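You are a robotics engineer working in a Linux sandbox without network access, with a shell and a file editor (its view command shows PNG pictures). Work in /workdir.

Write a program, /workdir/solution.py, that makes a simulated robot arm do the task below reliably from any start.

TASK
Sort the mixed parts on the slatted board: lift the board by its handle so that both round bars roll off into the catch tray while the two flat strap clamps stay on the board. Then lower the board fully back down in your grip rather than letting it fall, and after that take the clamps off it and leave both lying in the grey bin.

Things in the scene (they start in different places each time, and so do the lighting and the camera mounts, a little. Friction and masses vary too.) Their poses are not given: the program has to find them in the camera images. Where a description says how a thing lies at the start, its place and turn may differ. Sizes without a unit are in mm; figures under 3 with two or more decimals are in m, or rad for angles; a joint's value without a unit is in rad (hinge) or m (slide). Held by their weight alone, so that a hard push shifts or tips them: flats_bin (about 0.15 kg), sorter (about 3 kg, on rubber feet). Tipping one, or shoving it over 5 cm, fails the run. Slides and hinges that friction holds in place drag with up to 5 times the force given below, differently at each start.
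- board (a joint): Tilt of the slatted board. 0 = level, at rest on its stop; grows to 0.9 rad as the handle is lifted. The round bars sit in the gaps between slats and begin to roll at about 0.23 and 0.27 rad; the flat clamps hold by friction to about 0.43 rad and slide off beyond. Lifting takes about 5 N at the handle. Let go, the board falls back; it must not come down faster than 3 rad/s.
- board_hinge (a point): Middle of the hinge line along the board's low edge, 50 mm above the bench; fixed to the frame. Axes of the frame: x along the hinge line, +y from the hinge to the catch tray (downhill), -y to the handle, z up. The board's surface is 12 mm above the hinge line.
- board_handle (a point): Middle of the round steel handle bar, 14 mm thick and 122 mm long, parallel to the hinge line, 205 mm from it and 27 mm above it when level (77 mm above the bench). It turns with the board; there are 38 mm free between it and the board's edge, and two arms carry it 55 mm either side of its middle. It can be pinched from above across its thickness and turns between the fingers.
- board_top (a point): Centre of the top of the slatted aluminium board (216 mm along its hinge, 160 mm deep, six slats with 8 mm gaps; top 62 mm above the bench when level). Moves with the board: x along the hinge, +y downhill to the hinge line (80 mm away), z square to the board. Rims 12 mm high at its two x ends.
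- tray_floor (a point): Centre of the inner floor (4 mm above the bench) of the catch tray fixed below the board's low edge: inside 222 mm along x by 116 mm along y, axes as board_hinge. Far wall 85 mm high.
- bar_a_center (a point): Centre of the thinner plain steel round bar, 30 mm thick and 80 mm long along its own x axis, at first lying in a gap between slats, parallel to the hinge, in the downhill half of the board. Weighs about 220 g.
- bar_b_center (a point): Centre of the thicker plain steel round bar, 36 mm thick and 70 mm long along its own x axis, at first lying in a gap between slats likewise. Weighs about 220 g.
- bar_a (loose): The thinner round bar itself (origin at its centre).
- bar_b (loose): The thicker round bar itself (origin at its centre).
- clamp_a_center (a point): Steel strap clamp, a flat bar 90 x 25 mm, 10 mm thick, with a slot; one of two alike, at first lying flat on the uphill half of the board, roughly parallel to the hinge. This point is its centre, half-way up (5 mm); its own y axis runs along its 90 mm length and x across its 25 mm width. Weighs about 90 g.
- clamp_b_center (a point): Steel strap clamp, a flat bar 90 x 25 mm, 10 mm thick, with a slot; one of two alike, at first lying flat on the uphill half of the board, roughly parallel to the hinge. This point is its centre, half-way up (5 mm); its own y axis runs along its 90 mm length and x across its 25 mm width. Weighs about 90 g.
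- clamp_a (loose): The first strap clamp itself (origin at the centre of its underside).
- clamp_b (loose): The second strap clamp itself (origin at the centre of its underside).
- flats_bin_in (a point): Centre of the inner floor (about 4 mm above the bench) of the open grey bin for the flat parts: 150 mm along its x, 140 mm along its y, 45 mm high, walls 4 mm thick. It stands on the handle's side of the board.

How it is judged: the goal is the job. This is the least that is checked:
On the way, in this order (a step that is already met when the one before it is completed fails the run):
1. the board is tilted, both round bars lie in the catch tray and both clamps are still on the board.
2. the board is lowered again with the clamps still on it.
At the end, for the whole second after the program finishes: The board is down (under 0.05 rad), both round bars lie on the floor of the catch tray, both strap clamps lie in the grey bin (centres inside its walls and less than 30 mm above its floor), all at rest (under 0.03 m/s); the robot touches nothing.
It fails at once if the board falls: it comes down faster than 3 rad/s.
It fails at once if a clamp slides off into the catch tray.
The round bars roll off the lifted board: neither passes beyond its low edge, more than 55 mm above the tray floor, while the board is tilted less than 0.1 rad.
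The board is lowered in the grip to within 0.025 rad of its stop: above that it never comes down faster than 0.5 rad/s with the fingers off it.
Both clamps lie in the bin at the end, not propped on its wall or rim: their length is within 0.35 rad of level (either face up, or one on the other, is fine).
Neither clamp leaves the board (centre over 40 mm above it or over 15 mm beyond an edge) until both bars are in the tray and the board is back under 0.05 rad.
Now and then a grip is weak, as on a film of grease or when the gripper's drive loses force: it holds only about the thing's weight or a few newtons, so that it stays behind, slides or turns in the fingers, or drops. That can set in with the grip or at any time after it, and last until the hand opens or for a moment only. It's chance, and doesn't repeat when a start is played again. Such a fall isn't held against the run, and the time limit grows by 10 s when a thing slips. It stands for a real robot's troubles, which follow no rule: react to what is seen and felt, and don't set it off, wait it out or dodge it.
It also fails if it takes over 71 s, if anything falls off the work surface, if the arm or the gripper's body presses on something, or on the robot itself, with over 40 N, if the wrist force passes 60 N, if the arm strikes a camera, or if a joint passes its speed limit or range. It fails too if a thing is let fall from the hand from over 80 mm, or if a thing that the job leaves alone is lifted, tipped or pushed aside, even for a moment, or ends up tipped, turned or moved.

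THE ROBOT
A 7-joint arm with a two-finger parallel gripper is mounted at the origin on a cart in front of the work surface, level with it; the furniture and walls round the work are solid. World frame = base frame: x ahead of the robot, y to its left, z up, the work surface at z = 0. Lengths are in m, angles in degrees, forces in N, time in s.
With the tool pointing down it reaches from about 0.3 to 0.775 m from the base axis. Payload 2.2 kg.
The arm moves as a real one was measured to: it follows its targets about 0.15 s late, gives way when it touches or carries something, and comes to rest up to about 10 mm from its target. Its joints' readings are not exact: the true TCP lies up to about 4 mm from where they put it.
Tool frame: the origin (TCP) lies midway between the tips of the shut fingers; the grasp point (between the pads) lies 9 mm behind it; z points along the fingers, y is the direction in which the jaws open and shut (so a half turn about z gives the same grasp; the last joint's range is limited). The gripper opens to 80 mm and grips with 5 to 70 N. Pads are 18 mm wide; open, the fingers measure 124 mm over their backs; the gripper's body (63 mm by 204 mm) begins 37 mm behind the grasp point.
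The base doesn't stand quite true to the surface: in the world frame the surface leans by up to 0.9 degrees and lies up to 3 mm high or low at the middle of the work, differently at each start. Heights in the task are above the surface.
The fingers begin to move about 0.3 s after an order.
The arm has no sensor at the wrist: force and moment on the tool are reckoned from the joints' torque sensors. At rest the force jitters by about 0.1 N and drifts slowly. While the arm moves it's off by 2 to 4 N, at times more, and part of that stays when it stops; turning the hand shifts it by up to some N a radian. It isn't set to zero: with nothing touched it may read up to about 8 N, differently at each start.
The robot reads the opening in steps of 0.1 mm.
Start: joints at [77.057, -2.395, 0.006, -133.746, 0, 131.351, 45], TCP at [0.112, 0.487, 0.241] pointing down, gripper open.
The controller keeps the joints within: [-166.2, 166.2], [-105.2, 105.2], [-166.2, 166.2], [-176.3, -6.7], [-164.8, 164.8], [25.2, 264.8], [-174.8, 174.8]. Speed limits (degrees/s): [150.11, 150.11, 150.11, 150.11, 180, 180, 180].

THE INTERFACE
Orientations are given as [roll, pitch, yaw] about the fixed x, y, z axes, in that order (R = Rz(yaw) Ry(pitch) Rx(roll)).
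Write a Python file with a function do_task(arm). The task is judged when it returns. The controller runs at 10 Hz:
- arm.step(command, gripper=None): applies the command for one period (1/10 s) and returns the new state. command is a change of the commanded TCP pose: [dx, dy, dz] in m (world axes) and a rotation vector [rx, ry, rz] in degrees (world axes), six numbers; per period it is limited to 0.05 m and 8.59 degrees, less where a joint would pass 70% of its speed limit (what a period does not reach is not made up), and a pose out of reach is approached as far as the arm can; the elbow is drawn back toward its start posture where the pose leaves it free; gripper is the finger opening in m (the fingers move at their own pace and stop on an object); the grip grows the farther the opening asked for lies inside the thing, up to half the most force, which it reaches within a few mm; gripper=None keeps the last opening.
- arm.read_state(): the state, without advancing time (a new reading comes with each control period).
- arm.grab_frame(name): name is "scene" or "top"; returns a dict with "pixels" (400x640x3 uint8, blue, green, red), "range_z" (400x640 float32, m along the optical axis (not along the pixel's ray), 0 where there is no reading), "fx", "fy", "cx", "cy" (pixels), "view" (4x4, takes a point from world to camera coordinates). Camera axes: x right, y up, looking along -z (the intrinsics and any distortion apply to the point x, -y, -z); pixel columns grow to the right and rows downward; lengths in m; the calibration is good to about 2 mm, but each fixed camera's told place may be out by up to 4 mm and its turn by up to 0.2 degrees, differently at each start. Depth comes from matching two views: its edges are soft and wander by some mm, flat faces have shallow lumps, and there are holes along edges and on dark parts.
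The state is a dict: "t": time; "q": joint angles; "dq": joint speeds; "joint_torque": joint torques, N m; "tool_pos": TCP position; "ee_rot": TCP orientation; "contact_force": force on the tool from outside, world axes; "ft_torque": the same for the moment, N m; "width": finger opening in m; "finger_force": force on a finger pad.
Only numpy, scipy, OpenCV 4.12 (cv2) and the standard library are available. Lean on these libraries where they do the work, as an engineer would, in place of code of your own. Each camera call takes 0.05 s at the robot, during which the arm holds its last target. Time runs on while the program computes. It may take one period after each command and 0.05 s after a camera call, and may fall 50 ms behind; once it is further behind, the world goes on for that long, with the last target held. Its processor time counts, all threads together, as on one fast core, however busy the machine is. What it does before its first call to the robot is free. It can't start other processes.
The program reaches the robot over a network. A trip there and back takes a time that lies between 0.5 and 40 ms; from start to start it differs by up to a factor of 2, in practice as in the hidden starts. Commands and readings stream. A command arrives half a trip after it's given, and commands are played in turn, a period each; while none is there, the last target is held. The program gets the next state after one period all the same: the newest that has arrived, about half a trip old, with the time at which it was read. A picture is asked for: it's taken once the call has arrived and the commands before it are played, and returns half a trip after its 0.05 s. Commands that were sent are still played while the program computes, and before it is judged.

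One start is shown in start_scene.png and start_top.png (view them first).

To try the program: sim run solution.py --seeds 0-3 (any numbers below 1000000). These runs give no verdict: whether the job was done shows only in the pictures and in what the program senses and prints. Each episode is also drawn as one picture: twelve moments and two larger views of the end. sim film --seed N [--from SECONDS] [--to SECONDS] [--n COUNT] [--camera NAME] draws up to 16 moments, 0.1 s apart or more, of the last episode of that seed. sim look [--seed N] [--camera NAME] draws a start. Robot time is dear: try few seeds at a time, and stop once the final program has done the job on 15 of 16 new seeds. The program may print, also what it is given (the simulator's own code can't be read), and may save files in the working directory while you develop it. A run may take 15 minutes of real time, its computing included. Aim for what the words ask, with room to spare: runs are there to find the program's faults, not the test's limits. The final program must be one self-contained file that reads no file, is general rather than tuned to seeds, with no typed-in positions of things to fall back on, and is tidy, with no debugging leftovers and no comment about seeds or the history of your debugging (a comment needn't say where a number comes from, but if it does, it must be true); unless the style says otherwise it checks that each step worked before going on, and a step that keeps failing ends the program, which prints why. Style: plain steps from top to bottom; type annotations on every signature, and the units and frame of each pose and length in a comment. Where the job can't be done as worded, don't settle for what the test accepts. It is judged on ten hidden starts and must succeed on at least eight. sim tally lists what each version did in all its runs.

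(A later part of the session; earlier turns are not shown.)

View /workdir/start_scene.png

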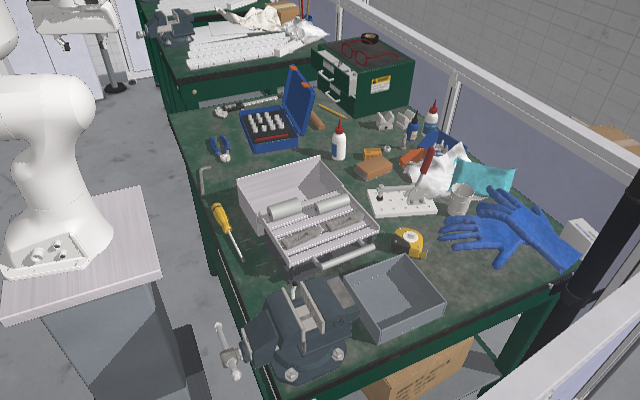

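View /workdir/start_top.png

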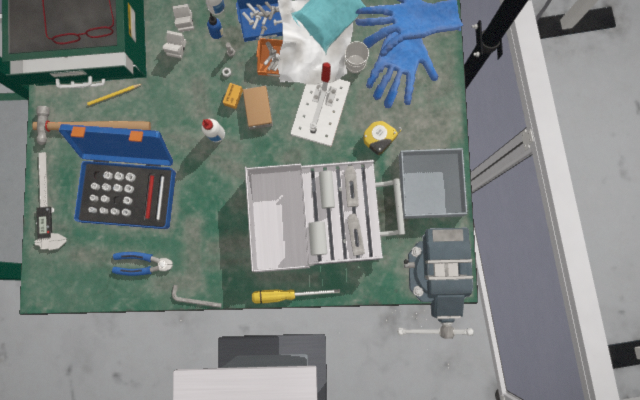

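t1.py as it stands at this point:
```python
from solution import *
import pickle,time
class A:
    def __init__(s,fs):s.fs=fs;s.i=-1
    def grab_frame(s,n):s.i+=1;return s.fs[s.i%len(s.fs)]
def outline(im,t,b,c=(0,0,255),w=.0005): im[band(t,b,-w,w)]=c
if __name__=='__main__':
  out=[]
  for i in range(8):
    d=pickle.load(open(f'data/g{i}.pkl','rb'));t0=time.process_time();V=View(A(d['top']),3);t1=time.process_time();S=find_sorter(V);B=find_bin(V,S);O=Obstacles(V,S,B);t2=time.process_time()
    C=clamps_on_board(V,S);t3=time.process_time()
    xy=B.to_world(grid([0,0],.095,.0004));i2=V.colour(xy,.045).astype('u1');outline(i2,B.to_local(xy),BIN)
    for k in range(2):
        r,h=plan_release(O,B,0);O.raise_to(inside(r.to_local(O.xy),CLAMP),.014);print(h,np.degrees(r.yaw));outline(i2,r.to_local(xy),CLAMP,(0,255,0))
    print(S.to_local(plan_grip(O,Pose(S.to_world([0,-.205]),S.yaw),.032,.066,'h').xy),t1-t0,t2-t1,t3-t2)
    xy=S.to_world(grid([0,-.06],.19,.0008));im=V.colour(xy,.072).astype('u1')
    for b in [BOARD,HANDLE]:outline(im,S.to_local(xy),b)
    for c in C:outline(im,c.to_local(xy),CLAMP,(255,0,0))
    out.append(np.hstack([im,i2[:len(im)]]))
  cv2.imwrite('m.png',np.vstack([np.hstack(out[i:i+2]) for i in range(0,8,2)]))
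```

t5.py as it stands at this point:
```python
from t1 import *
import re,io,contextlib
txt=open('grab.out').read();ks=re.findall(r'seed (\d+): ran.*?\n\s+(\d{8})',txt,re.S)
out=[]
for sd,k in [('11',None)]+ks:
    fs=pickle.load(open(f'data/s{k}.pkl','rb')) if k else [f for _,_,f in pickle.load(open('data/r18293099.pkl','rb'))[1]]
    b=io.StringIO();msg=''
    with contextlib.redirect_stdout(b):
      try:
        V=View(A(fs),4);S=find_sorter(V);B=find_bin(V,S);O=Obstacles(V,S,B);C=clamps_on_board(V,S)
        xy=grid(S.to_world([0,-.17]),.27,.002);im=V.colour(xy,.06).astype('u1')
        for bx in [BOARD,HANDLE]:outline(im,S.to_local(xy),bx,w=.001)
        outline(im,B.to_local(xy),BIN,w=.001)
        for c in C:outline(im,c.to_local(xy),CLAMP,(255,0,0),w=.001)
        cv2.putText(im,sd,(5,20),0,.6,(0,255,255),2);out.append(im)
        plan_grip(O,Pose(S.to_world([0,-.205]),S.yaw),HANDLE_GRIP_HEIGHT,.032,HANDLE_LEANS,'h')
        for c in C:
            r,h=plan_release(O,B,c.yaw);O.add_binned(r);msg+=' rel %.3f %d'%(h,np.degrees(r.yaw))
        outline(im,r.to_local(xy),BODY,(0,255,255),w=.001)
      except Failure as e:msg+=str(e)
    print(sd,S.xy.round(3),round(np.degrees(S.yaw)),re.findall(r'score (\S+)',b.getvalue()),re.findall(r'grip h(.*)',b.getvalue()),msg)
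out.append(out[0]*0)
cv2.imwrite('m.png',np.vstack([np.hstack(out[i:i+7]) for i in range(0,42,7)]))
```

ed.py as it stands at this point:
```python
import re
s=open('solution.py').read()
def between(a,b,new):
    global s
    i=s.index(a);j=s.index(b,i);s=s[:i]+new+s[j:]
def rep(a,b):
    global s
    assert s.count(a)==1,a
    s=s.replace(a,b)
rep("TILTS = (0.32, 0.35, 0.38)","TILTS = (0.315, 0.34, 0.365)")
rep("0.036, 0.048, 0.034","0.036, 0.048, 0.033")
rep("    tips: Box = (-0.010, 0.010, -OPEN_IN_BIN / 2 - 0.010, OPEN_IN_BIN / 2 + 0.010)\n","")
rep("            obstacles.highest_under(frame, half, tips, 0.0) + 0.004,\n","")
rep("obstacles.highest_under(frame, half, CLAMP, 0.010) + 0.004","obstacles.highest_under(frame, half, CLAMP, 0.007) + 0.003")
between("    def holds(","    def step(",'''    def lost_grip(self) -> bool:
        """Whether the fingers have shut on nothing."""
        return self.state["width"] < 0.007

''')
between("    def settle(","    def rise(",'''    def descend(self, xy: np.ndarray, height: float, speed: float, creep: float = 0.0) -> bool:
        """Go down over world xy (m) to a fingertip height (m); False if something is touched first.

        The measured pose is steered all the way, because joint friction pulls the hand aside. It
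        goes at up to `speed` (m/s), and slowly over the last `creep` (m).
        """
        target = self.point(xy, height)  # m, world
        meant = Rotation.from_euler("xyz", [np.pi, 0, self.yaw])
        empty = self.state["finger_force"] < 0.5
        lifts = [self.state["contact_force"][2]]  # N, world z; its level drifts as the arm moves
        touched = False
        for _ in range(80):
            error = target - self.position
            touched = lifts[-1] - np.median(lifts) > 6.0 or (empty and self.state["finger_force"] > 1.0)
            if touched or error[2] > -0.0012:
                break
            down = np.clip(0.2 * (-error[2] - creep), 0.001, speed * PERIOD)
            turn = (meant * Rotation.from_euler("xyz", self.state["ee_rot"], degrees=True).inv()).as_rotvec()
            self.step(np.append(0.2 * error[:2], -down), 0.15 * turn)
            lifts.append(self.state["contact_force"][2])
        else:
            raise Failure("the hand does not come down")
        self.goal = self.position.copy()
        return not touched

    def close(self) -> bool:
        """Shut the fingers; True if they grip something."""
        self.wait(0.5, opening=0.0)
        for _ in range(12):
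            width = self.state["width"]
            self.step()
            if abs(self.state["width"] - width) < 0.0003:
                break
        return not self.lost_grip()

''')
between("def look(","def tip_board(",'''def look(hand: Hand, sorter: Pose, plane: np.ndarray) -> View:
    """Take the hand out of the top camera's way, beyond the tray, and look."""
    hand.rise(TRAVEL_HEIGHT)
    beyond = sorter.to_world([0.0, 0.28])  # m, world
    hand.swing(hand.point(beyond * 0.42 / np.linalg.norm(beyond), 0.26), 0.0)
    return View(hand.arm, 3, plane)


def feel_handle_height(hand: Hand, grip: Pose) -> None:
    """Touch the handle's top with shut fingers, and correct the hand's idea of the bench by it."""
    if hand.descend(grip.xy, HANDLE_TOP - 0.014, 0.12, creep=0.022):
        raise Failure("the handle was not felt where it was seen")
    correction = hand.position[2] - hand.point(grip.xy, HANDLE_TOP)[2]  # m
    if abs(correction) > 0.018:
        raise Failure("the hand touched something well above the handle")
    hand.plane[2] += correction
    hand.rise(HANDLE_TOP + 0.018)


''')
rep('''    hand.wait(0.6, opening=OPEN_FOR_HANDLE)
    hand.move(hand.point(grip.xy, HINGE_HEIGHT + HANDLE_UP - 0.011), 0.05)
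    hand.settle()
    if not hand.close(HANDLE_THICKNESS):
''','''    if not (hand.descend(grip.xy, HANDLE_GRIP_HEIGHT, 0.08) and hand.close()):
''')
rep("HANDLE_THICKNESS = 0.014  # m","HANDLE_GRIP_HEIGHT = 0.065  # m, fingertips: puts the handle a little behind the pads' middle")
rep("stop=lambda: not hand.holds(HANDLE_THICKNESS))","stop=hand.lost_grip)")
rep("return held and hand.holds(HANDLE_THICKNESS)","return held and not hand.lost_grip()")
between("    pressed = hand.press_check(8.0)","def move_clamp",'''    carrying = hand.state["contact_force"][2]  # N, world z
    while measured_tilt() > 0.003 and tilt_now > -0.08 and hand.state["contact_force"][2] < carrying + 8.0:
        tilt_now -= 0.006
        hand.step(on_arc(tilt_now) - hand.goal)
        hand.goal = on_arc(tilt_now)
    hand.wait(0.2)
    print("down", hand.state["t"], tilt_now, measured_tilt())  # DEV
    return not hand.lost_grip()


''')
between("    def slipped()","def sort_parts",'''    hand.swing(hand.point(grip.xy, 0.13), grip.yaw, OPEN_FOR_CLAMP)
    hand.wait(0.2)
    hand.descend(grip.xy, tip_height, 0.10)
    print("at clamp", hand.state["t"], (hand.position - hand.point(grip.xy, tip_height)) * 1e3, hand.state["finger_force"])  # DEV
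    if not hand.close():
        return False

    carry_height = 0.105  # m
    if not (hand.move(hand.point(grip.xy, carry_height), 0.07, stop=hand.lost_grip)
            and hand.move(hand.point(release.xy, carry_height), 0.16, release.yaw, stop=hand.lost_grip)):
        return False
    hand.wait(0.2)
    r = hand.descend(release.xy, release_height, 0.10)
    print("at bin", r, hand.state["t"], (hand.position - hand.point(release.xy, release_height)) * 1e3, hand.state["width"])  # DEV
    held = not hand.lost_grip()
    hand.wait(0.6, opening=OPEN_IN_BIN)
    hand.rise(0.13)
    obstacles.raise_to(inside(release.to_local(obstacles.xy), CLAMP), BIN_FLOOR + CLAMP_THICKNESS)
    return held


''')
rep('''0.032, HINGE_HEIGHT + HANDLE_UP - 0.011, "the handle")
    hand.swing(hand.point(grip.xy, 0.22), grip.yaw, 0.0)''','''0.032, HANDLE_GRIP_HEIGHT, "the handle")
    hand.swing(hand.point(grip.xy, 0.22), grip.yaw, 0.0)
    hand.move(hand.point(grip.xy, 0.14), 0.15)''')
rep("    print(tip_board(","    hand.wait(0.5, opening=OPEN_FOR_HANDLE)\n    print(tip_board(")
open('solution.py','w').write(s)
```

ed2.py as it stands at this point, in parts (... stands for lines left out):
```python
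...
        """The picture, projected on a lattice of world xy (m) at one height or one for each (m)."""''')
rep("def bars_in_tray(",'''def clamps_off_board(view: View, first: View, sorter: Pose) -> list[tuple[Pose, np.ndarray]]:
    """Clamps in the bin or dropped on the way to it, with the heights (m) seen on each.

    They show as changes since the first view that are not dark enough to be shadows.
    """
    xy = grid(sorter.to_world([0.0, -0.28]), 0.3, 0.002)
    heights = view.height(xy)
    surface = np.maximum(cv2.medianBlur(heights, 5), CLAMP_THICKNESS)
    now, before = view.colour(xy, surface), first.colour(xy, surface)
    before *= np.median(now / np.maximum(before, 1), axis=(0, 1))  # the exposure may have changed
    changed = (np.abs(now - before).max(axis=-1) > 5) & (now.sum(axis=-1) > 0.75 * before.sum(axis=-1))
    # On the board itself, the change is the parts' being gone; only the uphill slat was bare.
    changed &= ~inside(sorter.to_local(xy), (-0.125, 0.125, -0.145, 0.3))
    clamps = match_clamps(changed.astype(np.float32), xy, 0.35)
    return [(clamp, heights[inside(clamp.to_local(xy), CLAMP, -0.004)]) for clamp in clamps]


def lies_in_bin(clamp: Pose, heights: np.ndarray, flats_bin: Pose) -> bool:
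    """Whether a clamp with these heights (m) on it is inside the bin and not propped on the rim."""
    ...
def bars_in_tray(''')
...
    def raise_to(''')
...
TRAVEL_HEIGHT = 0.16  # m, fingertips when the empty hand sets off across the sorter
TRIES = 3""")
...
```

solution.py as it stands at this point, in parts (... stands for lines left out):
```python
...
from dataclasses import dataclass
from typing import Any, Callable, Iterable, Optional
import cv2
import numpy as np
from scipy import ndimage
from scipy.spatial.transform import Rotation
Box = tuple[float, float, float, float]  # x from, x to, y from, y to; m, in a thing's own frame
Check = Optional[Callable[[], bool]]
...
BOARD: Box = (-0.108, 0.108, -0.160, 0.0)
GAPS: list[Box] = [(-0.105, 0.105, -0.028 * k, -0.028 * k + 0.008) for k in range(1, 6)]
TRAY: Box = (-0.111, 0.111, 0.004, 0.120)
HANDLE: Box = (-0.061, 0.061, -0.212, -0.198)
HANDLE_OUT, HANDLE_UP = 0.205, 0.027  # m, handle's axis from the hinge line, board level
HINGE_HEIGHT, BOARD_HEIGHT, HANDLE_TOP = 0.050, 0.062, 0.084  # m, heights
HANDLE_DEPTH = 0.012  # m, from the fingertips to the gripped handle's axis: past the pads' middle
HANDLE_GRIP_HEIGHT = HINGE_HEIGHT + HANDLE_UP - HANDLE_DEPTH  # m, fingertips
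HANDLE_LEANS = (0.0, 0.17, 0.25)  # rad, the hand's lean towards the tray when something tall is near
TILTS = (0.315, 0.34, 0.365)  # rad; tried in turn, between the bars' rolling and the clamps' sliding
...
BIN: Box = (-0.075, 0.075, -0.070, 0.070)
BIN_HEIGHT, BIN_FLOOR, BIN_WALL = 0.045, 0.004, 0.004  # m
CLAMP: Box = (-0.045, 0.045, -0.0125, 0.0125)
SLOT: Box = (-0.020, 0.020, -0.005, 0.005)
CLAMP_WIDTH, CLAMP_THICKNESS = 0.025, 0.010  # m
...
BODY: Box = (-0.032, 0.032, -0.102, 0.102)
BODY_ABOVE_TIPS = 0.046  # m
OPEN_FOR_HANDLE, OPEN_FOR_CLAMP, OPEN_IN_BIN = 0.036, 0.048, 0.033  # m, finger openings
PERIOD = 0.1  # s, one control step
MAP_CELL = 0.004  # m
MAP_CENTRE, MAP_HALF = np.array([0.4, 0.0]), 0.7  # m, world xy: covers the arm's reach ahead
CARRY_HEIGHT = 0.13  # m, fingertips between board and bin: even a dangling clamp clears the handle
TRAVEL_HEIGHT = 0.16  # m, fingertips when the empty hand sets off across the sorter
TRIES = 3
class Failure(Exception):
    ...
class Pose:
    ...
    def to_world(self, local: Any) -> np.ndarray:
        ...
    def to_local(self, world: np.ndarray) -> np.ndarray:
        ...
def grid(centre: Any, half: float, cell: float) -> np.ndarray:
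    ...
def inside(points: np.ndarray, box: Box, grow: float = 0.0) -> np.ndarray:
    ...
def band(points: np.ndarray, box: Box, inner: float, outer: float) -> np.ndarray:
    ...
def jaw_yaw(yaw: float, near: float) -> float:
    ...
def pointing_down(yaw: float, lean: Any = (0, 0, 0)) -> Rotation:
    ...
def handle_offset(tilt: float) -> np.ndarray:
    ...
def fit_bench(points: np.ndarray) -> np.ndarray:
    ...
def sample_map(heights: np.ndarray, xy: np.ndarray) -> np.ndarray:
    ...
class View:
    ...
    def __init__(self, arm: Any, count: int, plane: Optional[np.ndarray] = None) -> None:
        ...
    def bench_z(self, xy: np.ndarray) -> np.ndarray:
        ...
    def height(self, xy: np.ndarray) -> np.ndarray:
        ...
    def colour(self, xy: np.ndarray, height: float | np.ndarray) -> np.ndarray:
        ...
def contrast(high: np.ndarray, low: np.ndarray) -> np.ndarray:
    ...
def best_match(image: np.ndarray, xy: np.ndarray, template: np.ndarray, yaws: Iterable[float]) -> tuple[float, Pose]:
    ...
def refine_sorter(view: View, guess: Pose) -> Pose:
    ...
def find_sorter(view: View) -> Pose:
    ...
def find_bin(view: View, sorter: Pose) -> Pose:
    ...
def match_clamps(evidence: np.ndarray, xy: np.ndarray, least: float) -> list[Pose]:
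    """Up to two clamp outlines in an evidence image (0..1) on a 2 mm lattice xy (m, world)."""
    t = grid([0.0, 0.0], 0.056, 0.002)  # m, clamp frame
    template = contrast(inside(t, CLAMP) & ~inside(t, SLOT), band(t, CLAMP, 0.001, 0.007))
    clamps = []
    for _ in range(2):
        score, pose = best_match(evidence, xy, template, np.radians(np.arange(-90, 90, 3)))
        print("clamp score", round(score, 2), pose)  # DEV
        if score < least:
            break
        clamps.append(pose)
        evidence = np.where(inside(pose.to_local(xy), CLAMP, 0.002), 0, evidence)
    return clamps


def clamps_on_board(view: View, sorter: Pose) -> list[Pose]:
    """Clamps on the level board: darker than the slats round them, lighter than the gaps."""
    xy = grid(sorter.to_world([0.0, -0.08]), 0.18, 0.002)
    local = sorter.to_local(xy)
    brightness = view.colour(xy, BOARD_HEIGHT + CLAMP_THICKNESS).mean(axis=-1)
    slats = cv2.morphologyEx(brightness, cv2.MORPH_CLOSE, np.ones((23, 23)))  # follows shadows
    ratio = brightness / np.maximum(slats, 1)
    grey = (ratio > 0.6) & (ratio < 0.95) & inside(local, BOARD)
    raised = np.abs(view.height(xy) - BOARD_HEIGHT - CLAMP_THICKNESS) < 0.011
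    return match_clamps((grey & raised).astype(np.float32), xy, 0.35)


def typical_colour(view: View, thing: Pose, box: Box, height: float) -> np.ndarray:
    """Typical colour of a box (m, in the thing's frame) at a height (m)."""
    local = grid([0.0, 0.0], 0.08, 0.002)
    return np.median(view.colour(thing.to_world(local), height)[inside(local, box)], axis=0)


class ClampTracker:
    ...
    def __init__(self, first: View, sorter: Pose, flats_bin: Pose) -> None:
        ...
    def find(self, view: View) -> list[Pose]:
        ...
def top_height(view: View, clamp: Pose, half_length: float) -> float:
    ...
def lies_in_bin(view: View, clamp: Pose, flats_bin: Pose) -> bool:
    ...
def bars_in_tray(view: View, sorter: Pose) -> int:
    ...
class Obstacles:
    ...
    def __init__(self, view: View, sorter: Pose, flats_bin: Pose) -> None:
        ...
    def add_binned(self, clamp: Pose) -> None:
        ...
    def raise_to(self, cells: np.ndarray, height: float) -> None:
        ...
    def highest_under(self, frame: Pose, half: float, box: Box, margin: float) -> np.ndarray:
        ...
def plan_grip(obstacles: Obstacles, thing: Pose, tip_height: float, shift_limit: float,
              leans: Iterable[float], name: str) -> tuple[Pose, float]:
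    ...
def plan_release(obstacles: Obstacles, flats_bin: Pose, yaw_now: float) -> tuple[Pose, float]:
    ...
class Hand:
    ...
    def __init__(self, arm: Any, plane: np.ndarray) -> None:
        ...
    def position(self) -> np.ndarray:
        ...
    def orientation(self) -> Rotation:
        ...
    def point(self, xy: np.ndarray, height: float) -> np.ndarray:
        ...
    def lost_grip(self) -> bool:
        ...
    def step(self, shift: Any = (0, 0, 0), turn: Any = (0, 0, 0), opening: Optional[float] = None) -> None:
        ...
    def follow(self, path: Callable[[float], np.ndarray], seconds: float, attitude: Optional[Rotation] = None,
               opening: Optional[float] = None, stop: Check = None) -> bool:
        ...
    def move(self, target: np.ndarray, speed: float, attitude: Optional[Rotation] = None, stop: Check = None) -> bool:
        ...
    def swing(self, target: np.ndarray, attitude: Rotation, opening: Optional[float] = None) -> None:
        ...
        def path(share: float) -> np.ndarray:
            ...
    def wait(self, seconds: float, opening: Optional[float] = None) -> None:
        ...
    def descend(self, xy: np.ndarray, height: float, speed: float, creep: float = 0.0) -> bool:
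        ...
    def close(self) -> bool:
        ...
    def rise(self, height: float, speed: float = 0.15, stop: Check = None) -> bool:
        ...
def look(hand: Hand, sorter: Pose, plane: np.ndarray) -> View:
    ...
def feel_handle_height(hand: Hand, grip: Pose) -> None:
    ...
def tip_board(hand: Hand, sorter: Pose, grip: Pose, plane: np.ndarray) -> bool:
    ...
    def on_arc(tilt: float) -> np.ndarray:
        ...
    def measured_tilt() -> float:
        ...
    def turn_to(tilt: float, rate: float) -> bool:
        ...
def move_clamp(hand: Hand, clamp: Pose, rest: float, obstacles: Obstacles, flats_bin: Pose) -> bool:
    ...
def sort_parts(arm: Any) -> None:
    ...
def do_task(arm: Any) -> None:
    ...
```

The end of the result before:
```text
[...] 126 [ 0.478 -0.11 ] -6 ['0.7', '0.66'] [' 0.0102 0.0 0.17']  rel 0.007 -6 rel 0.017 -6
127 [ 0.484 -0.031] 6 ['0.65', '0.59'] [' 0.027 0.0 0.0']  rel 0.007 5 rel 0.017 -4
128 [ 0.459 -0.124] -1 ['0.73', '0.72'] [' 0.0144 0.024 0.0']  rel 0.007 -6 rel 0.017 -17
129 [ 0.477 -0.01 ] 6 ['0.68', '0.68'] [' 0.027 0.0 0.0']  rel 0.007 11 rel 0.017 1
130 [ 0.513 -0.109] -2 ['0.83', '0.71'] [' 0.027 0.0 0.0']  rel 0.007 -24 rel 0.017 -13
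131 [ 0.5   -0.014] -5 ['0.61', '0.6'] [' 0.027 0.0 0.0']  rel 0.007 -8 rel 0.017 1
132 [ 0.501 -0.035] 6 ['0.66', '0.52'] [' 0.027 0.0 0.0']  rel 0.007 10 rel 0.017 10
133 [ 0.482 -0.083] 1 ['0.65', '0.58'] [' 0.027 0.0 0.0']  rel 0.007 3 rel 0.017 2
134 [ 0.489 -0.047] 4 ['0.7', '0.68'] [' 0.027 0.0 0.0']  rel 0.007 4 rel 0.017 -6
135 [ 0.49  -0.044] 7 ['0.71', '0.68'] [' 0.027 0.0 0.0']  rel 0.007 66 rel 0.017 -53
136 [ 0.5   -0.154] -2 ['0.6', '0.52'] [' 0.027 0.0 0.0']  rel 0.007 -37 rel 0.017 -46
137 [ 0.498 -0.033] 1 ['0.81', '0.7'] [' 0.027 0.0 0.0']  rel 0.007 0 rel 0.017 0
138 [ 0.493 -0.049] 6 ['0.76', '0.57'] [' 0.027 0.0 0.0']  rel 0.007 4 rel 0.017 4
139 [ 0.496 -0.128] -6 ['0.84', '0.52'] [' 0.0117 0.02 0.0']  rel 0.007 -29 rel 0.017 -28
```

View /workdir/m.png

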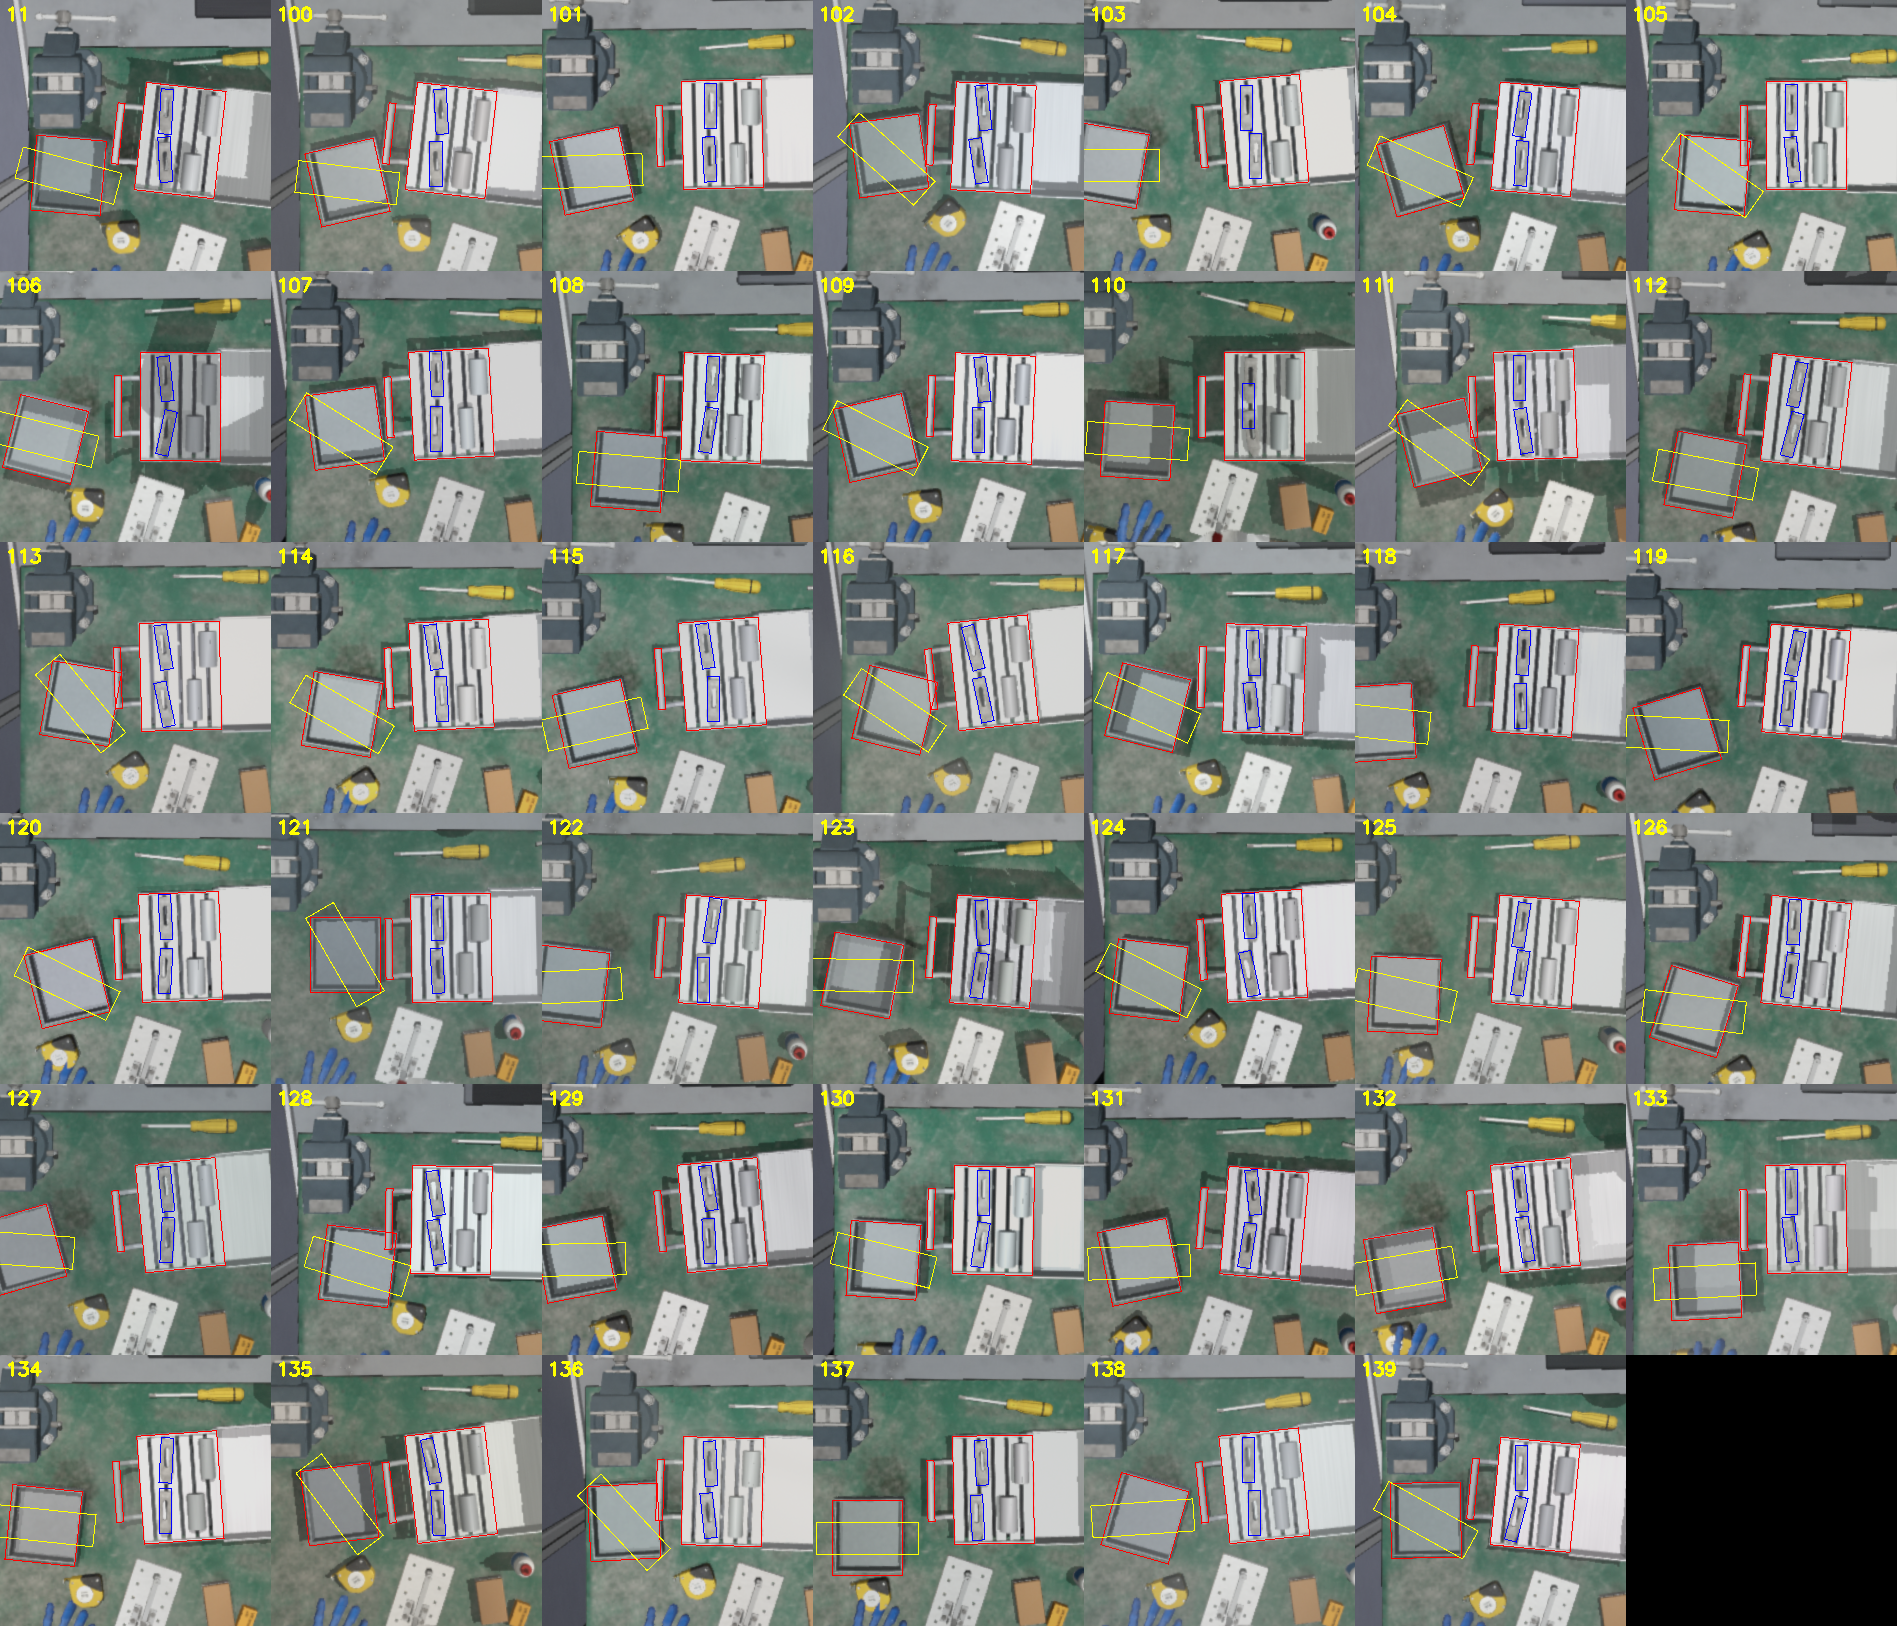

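```bash
cd /workdir; cat > t6.py <<'E'
from t1 import *
import re
txt=open('grab.out').read();ks=dict(re.findall(r'seed (\d+): ran.*?\n\s+(\d{8})',txt,re.S))
out=[]
for sd in '110 106 123 107 118 122'.split():
    V=View(A(pickle.load(open(f'data/s{ks[sd]}.pkl','rb'))),4);S=find_sorter(V)
    xy=grid(S.to_world([0,-.08]),.12,.002);c=V.colour(xy,.072);b=c.mean(-1)
    r=b/cv2.morphologyEx(b,cv2.MORPH_CLOSE,np.ones((23,23)))
    cm=lambda a:cv2.applyColorMap(np.clip(a*255,0,255).astype('u1'),cv2.COLORMAP_TURBO)
    H=V.height(xy)
    ev=(r>.6)&(r<.95)&(abs(H-.072)<.011)
    out.append(cv2.resize(np.vstack([c.astype('u1'),cm(r),cm((H-.05)/.03),cm(ev*1.)]),None,fx=2.6,fy=2.6,interpolation=0))
cv2.imwrite('m.png',np.hstack(out))
E
python3 t6.py
```

View /workdir/m.png

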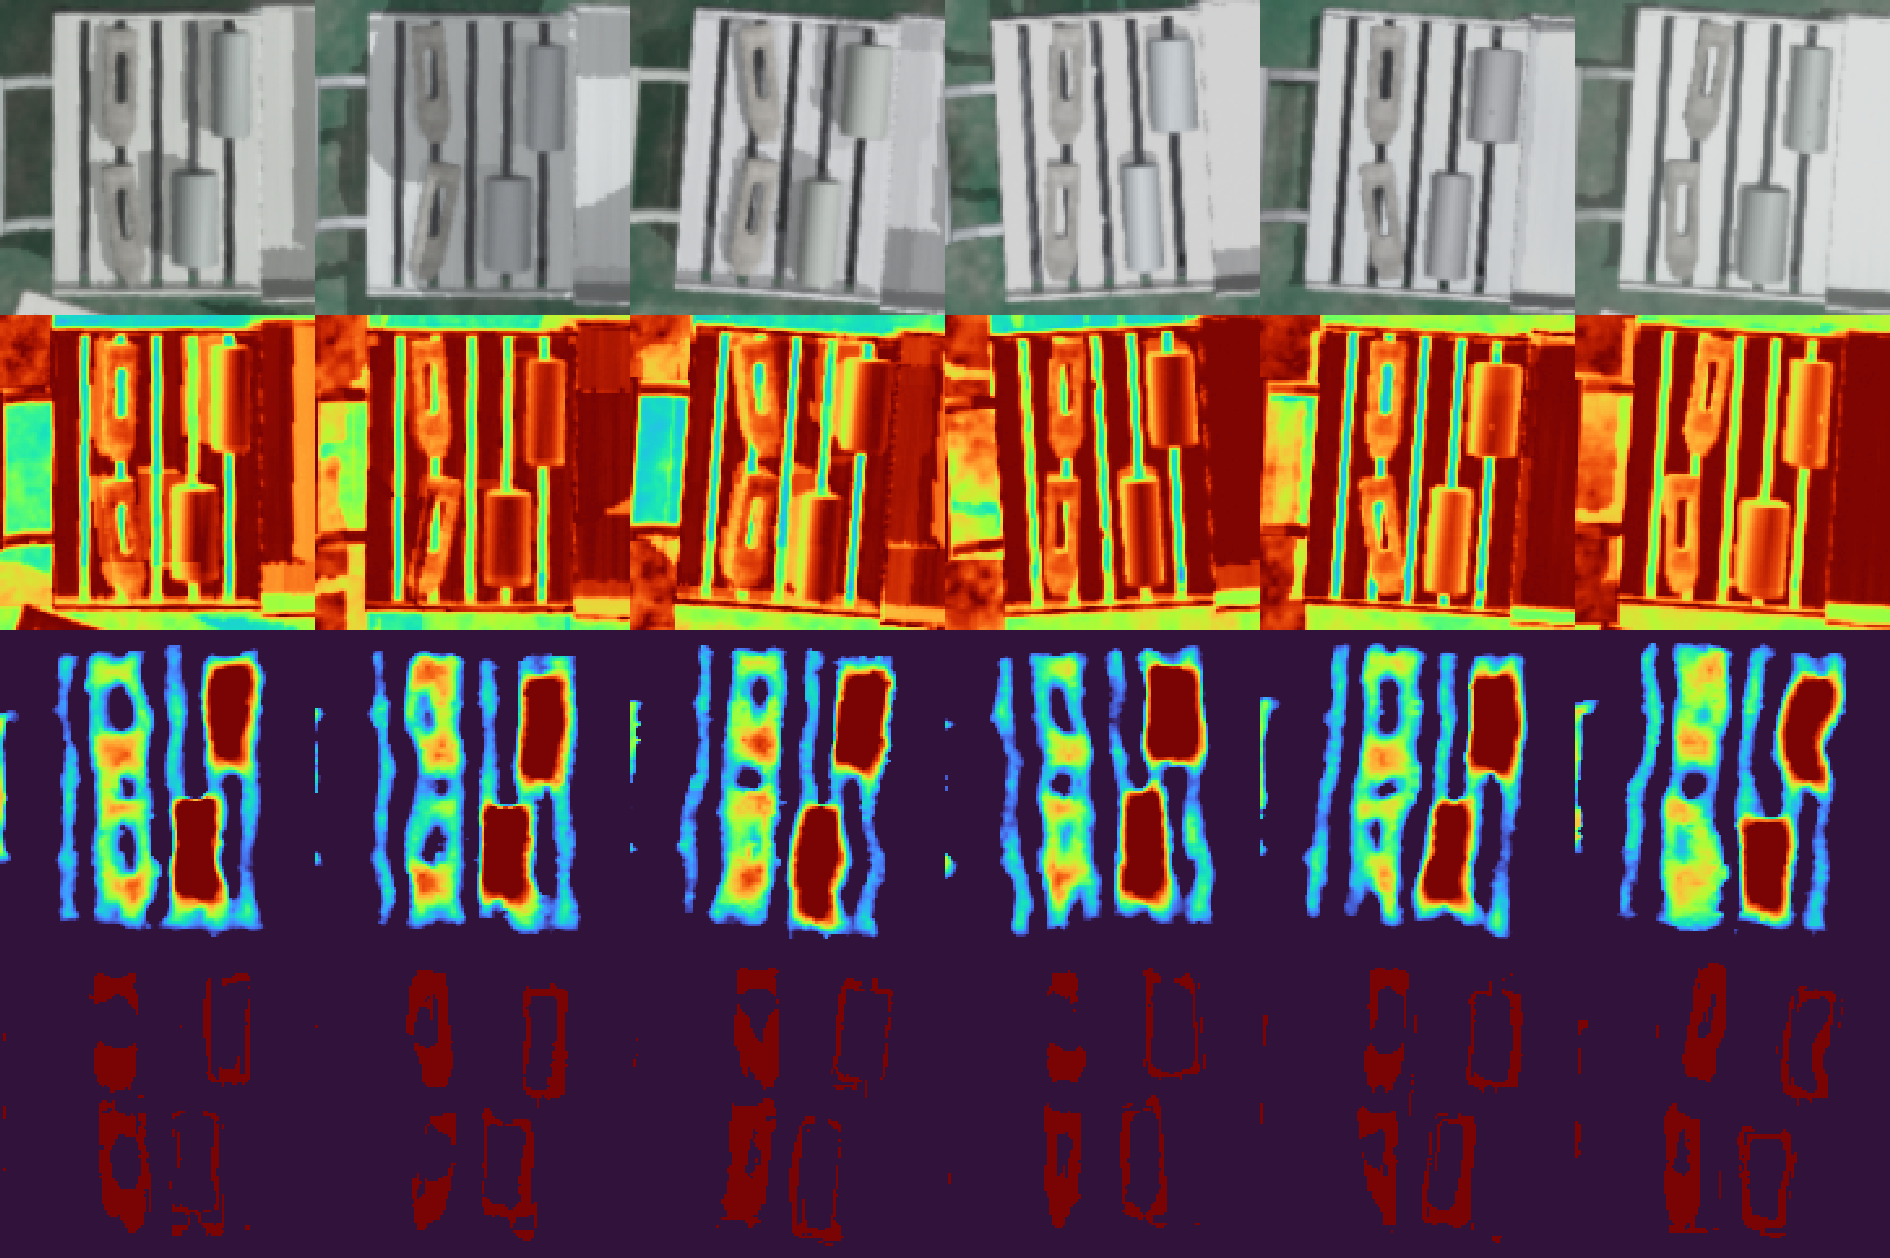

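```bash
cd /workdir; cat > ed6.py <<'E'
exec(open('ed.py').read().split('rep("TILTS')[0])
between("    raised = np.abs(view","def typical_colour",'''    heights = view.height(xy)
    raised = cv2.morphologyEx(heights, cv2.MORPH_CLOSE, np.ones((25, 25))) > BOARD_HEIGHT - 0.002  # bridges the slots
    round_bar = cv2.dilate(heights, np.ones((5, 5))) > 0.084
    return match_clamps((grey & raised & ~round_bar).astype(np.float32), xy, 0.35)


''')
rep("band(t, CLAMP, 0.001, 0.007))","band(t, CLAMP, 0.001, 0.007) | inside(t, SLOT, -0.002))")
open('solution.py','w').write(s)
E
python3 ed6.py; python3 t5.py | cut -c1-50 | paste - -; cat > t7.py <<'E'
from t1 import *
import glob,io,contextlib,re
for p in sorted(glob.glob('data/r*.pkl')):
    L,F=pickle.load(open(p,'rb'));G={}
    for n,c,f in F:G.setdefault(n,[]).append(f)
    G=list(G.values());r=[]
    with contextlib.redirect_stdout(io.StringIO()):V=View(A(G[0]),4);S=find_sorter(V);B=find_bin(V,S);T=ClampTracker(V,S,B)
    for g in [g for g in G[1:] if len(g)==3]:
        W=View(A(g),3,V.plane)
        for fn in(lambda:clamps_on_board(W,S),lambda:T.find(W)):
            b=io.StringIO()
            with contextlib.redirect_stdout(b):fn()
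            r.append(','.join(re.findall(r'score (\S+)',b.getvalue())))
        r.append('|')
    print(p,*r)
E
python3 t7.py
```

View /workdir/m.png

```text
11 [ 0.474 -0.13 ] -6 ['0.6', '0.43'] [' 0.0087 0.	100 [ 0.481 -0.135] -6 ['0.74', '0.62'] [' 0.0127 
101 [ 0.492 -0.07 ] 2 ['0.7', '0.67'] [' 0.027 0.0	102 [ 0.521 -0.138] -3 ['0.69', '0.65'] [' 0.027 0
103 [ 0.482 -0.004] 5 ['0.77', '0.69'] [' 0.027 0.	104 [ 0.495 -0.081] -5 ['0.69', '0.65'] [' 0.027 0
105 [ 0.488 -0.109] 0 ['0.78', '0.72'] [' 0.0258 0	106 [ 0.497 -0.049] 0 ['0.62', '0.52'] [' 0.027 0.
107 [ 0.491 -0.106] 3 ['0.76', '0.7'] [' 0.027 0.0	108 [ 0.473 -0.136] -2 ['0.72', '0.59'] [' 0.0146 
109 [ 0.499 -0.106] -2 ['0.79', '0.62'] [' 0.027 0	110 [ 0.525 -0.025] 0 ['0.56', '0.41'] [' 0.027 0.
111 [ 0.483 -0.157] 2 ['0.74', '0.62'] [' 0.027 0.	112 [ 0.489 -0.093] -6 ['0.62', '0.62'] [' 0.0163 
113 [ 0.507 -0.111] 2 ['0.63', '0.6'] [' 0.027 0.0	114 [ 0.488 -0.062] 3 ['0.76', '0.62'] [' 0.027 0.
115 [ 0.478 -0.044] 4 ['0.71', '0.67'] [' 0.027 0.	116 [ 0.471 -0.129] 6 ['0.71', '0.68'] [' 0.027 0.
117 [ 0.495 -0.09 ] -2 ['0.63', '0.53'] [' 0.027 0	118 [ 0.487 -0.009] -4 ['0.73', '0.6'] [' 0.027 0.
119 [ 0.476 -0.036] -5 ['0.75', '0.74'] [' 0.027 0	120 [ 0.498 -0.042] 2 ['0.79', '0.63'] [' 0.027 0.
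121 [ 0.515 -0.023] 1 ['0.75', '0.63'] [' 0.027 0.	122 [ 0.52  -0.027] -4 ['0.7', '0.64'] [' 0.027 0.
123 [ 0.514 -0.054] -4 ['0.52', '0.4'] [' 0.027 0.	124 [ 0.51  -0.114] 3 ['0.72', '0.69'] [' 0.027 0.
125 [ 0.52  -0.011] -4 ['0.67', '0.69'] [' 0.027 0	126 [ 0.478 -0.11 ] -6 ['0.72', '0.68'] [' 0.0102 
127 [ 0.484 -0.031] 6 ['0.71', '0.66'] [' 0.027 0.	128 [ 0.459 -0.124] -1 ['0.68', '0.67'] [' 0.0144 
129 [ 0.477 -0.01 ] 6 ['0.67', '0.63'] [' 0.027 0.	130 [ 0.513 -0.109] -2 ['0.61', '0.61'] [' 0.027 0
131 [ 0.5   -0.014] -5 ['0.73', '0.71'] [' 0.027 0	132 [ 0.501 -0.035] 6 ['0.57', '0.5'] [' 0.027 0.0
133 [ 0.482 -0.083] 1 ['0.48', '0.44'] [' 0.027 0.	134 [ 0.489 -0.047] 4 ['0.75', '0.62'] [' 0.027 0.
135 [ 0.49  -0.044] 7 ['0.68', '0.67'] [' 0.027 0.	136 [ 0.5   -0.154] -2 ['0.68', '0.67'] [' 0.027 0
137 [ 0.498 -0.033] 1 ['0.69', '0.63'] [' 0.027 0.	138 [ 0.493 -0.049] 6 ['0.75', '0.67'] [' 0.027 0.
139 [ 0.496 -0.128] -6 ['0.68', '0.67'] [' 0.0117 	
data/r16488901.pkl 0.61,0.6 0.04 | 0.57,0.17 0.21 | 0.1 0.74,0.21 |
data/r16974289.pkl 0.61,0.59 0.07 | 0.17 0.62,0.67 |
data/r16991006.pkl 0.75,0.69 0.07 | 0.75,0.75 0.06 | 0.76,0.14 0.53,0.07 |
data/r17214520.pkl 0.75,0.71 0.04 | 0.09 0.52,0.26 |
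data/r17349638.pkl 0.67,0.66 0.01 | 0.8,0.68 0.05 | 0.77,0.21 0.72,0.06 | 0.14 0.79,0.08 |
data/r17366014.pkl 0.64,0.62 0.06 | 0.17 0.63,0.64 |
data/r17538434.pkl 0.76,0.71 0.05 | 0.07 0.73,0.17 |
data/r17798029.pkl 0.69,0.66 0.05 | 0.66,0.14 0.76,0.05 |
data/r18293099.pkl
data/r18713232.pkl 0.69,0.61 0.04 | 0.68,0.15 0.67,0.09 | 0.14 0.73,0.67 |
data/r19587984.pkl 0.74,0.67 0.06 | 0.09 0.61,0.23 |
data/r20054473.pkl 0.76,0.76 0.04 | 0.77,0.14 0.76,0.09 |
data/r20061225.pkl 0.65,0.65 0.04 | 0.76,0.17 0.71,0.1 | 0.17 0.72,0.7 |
```

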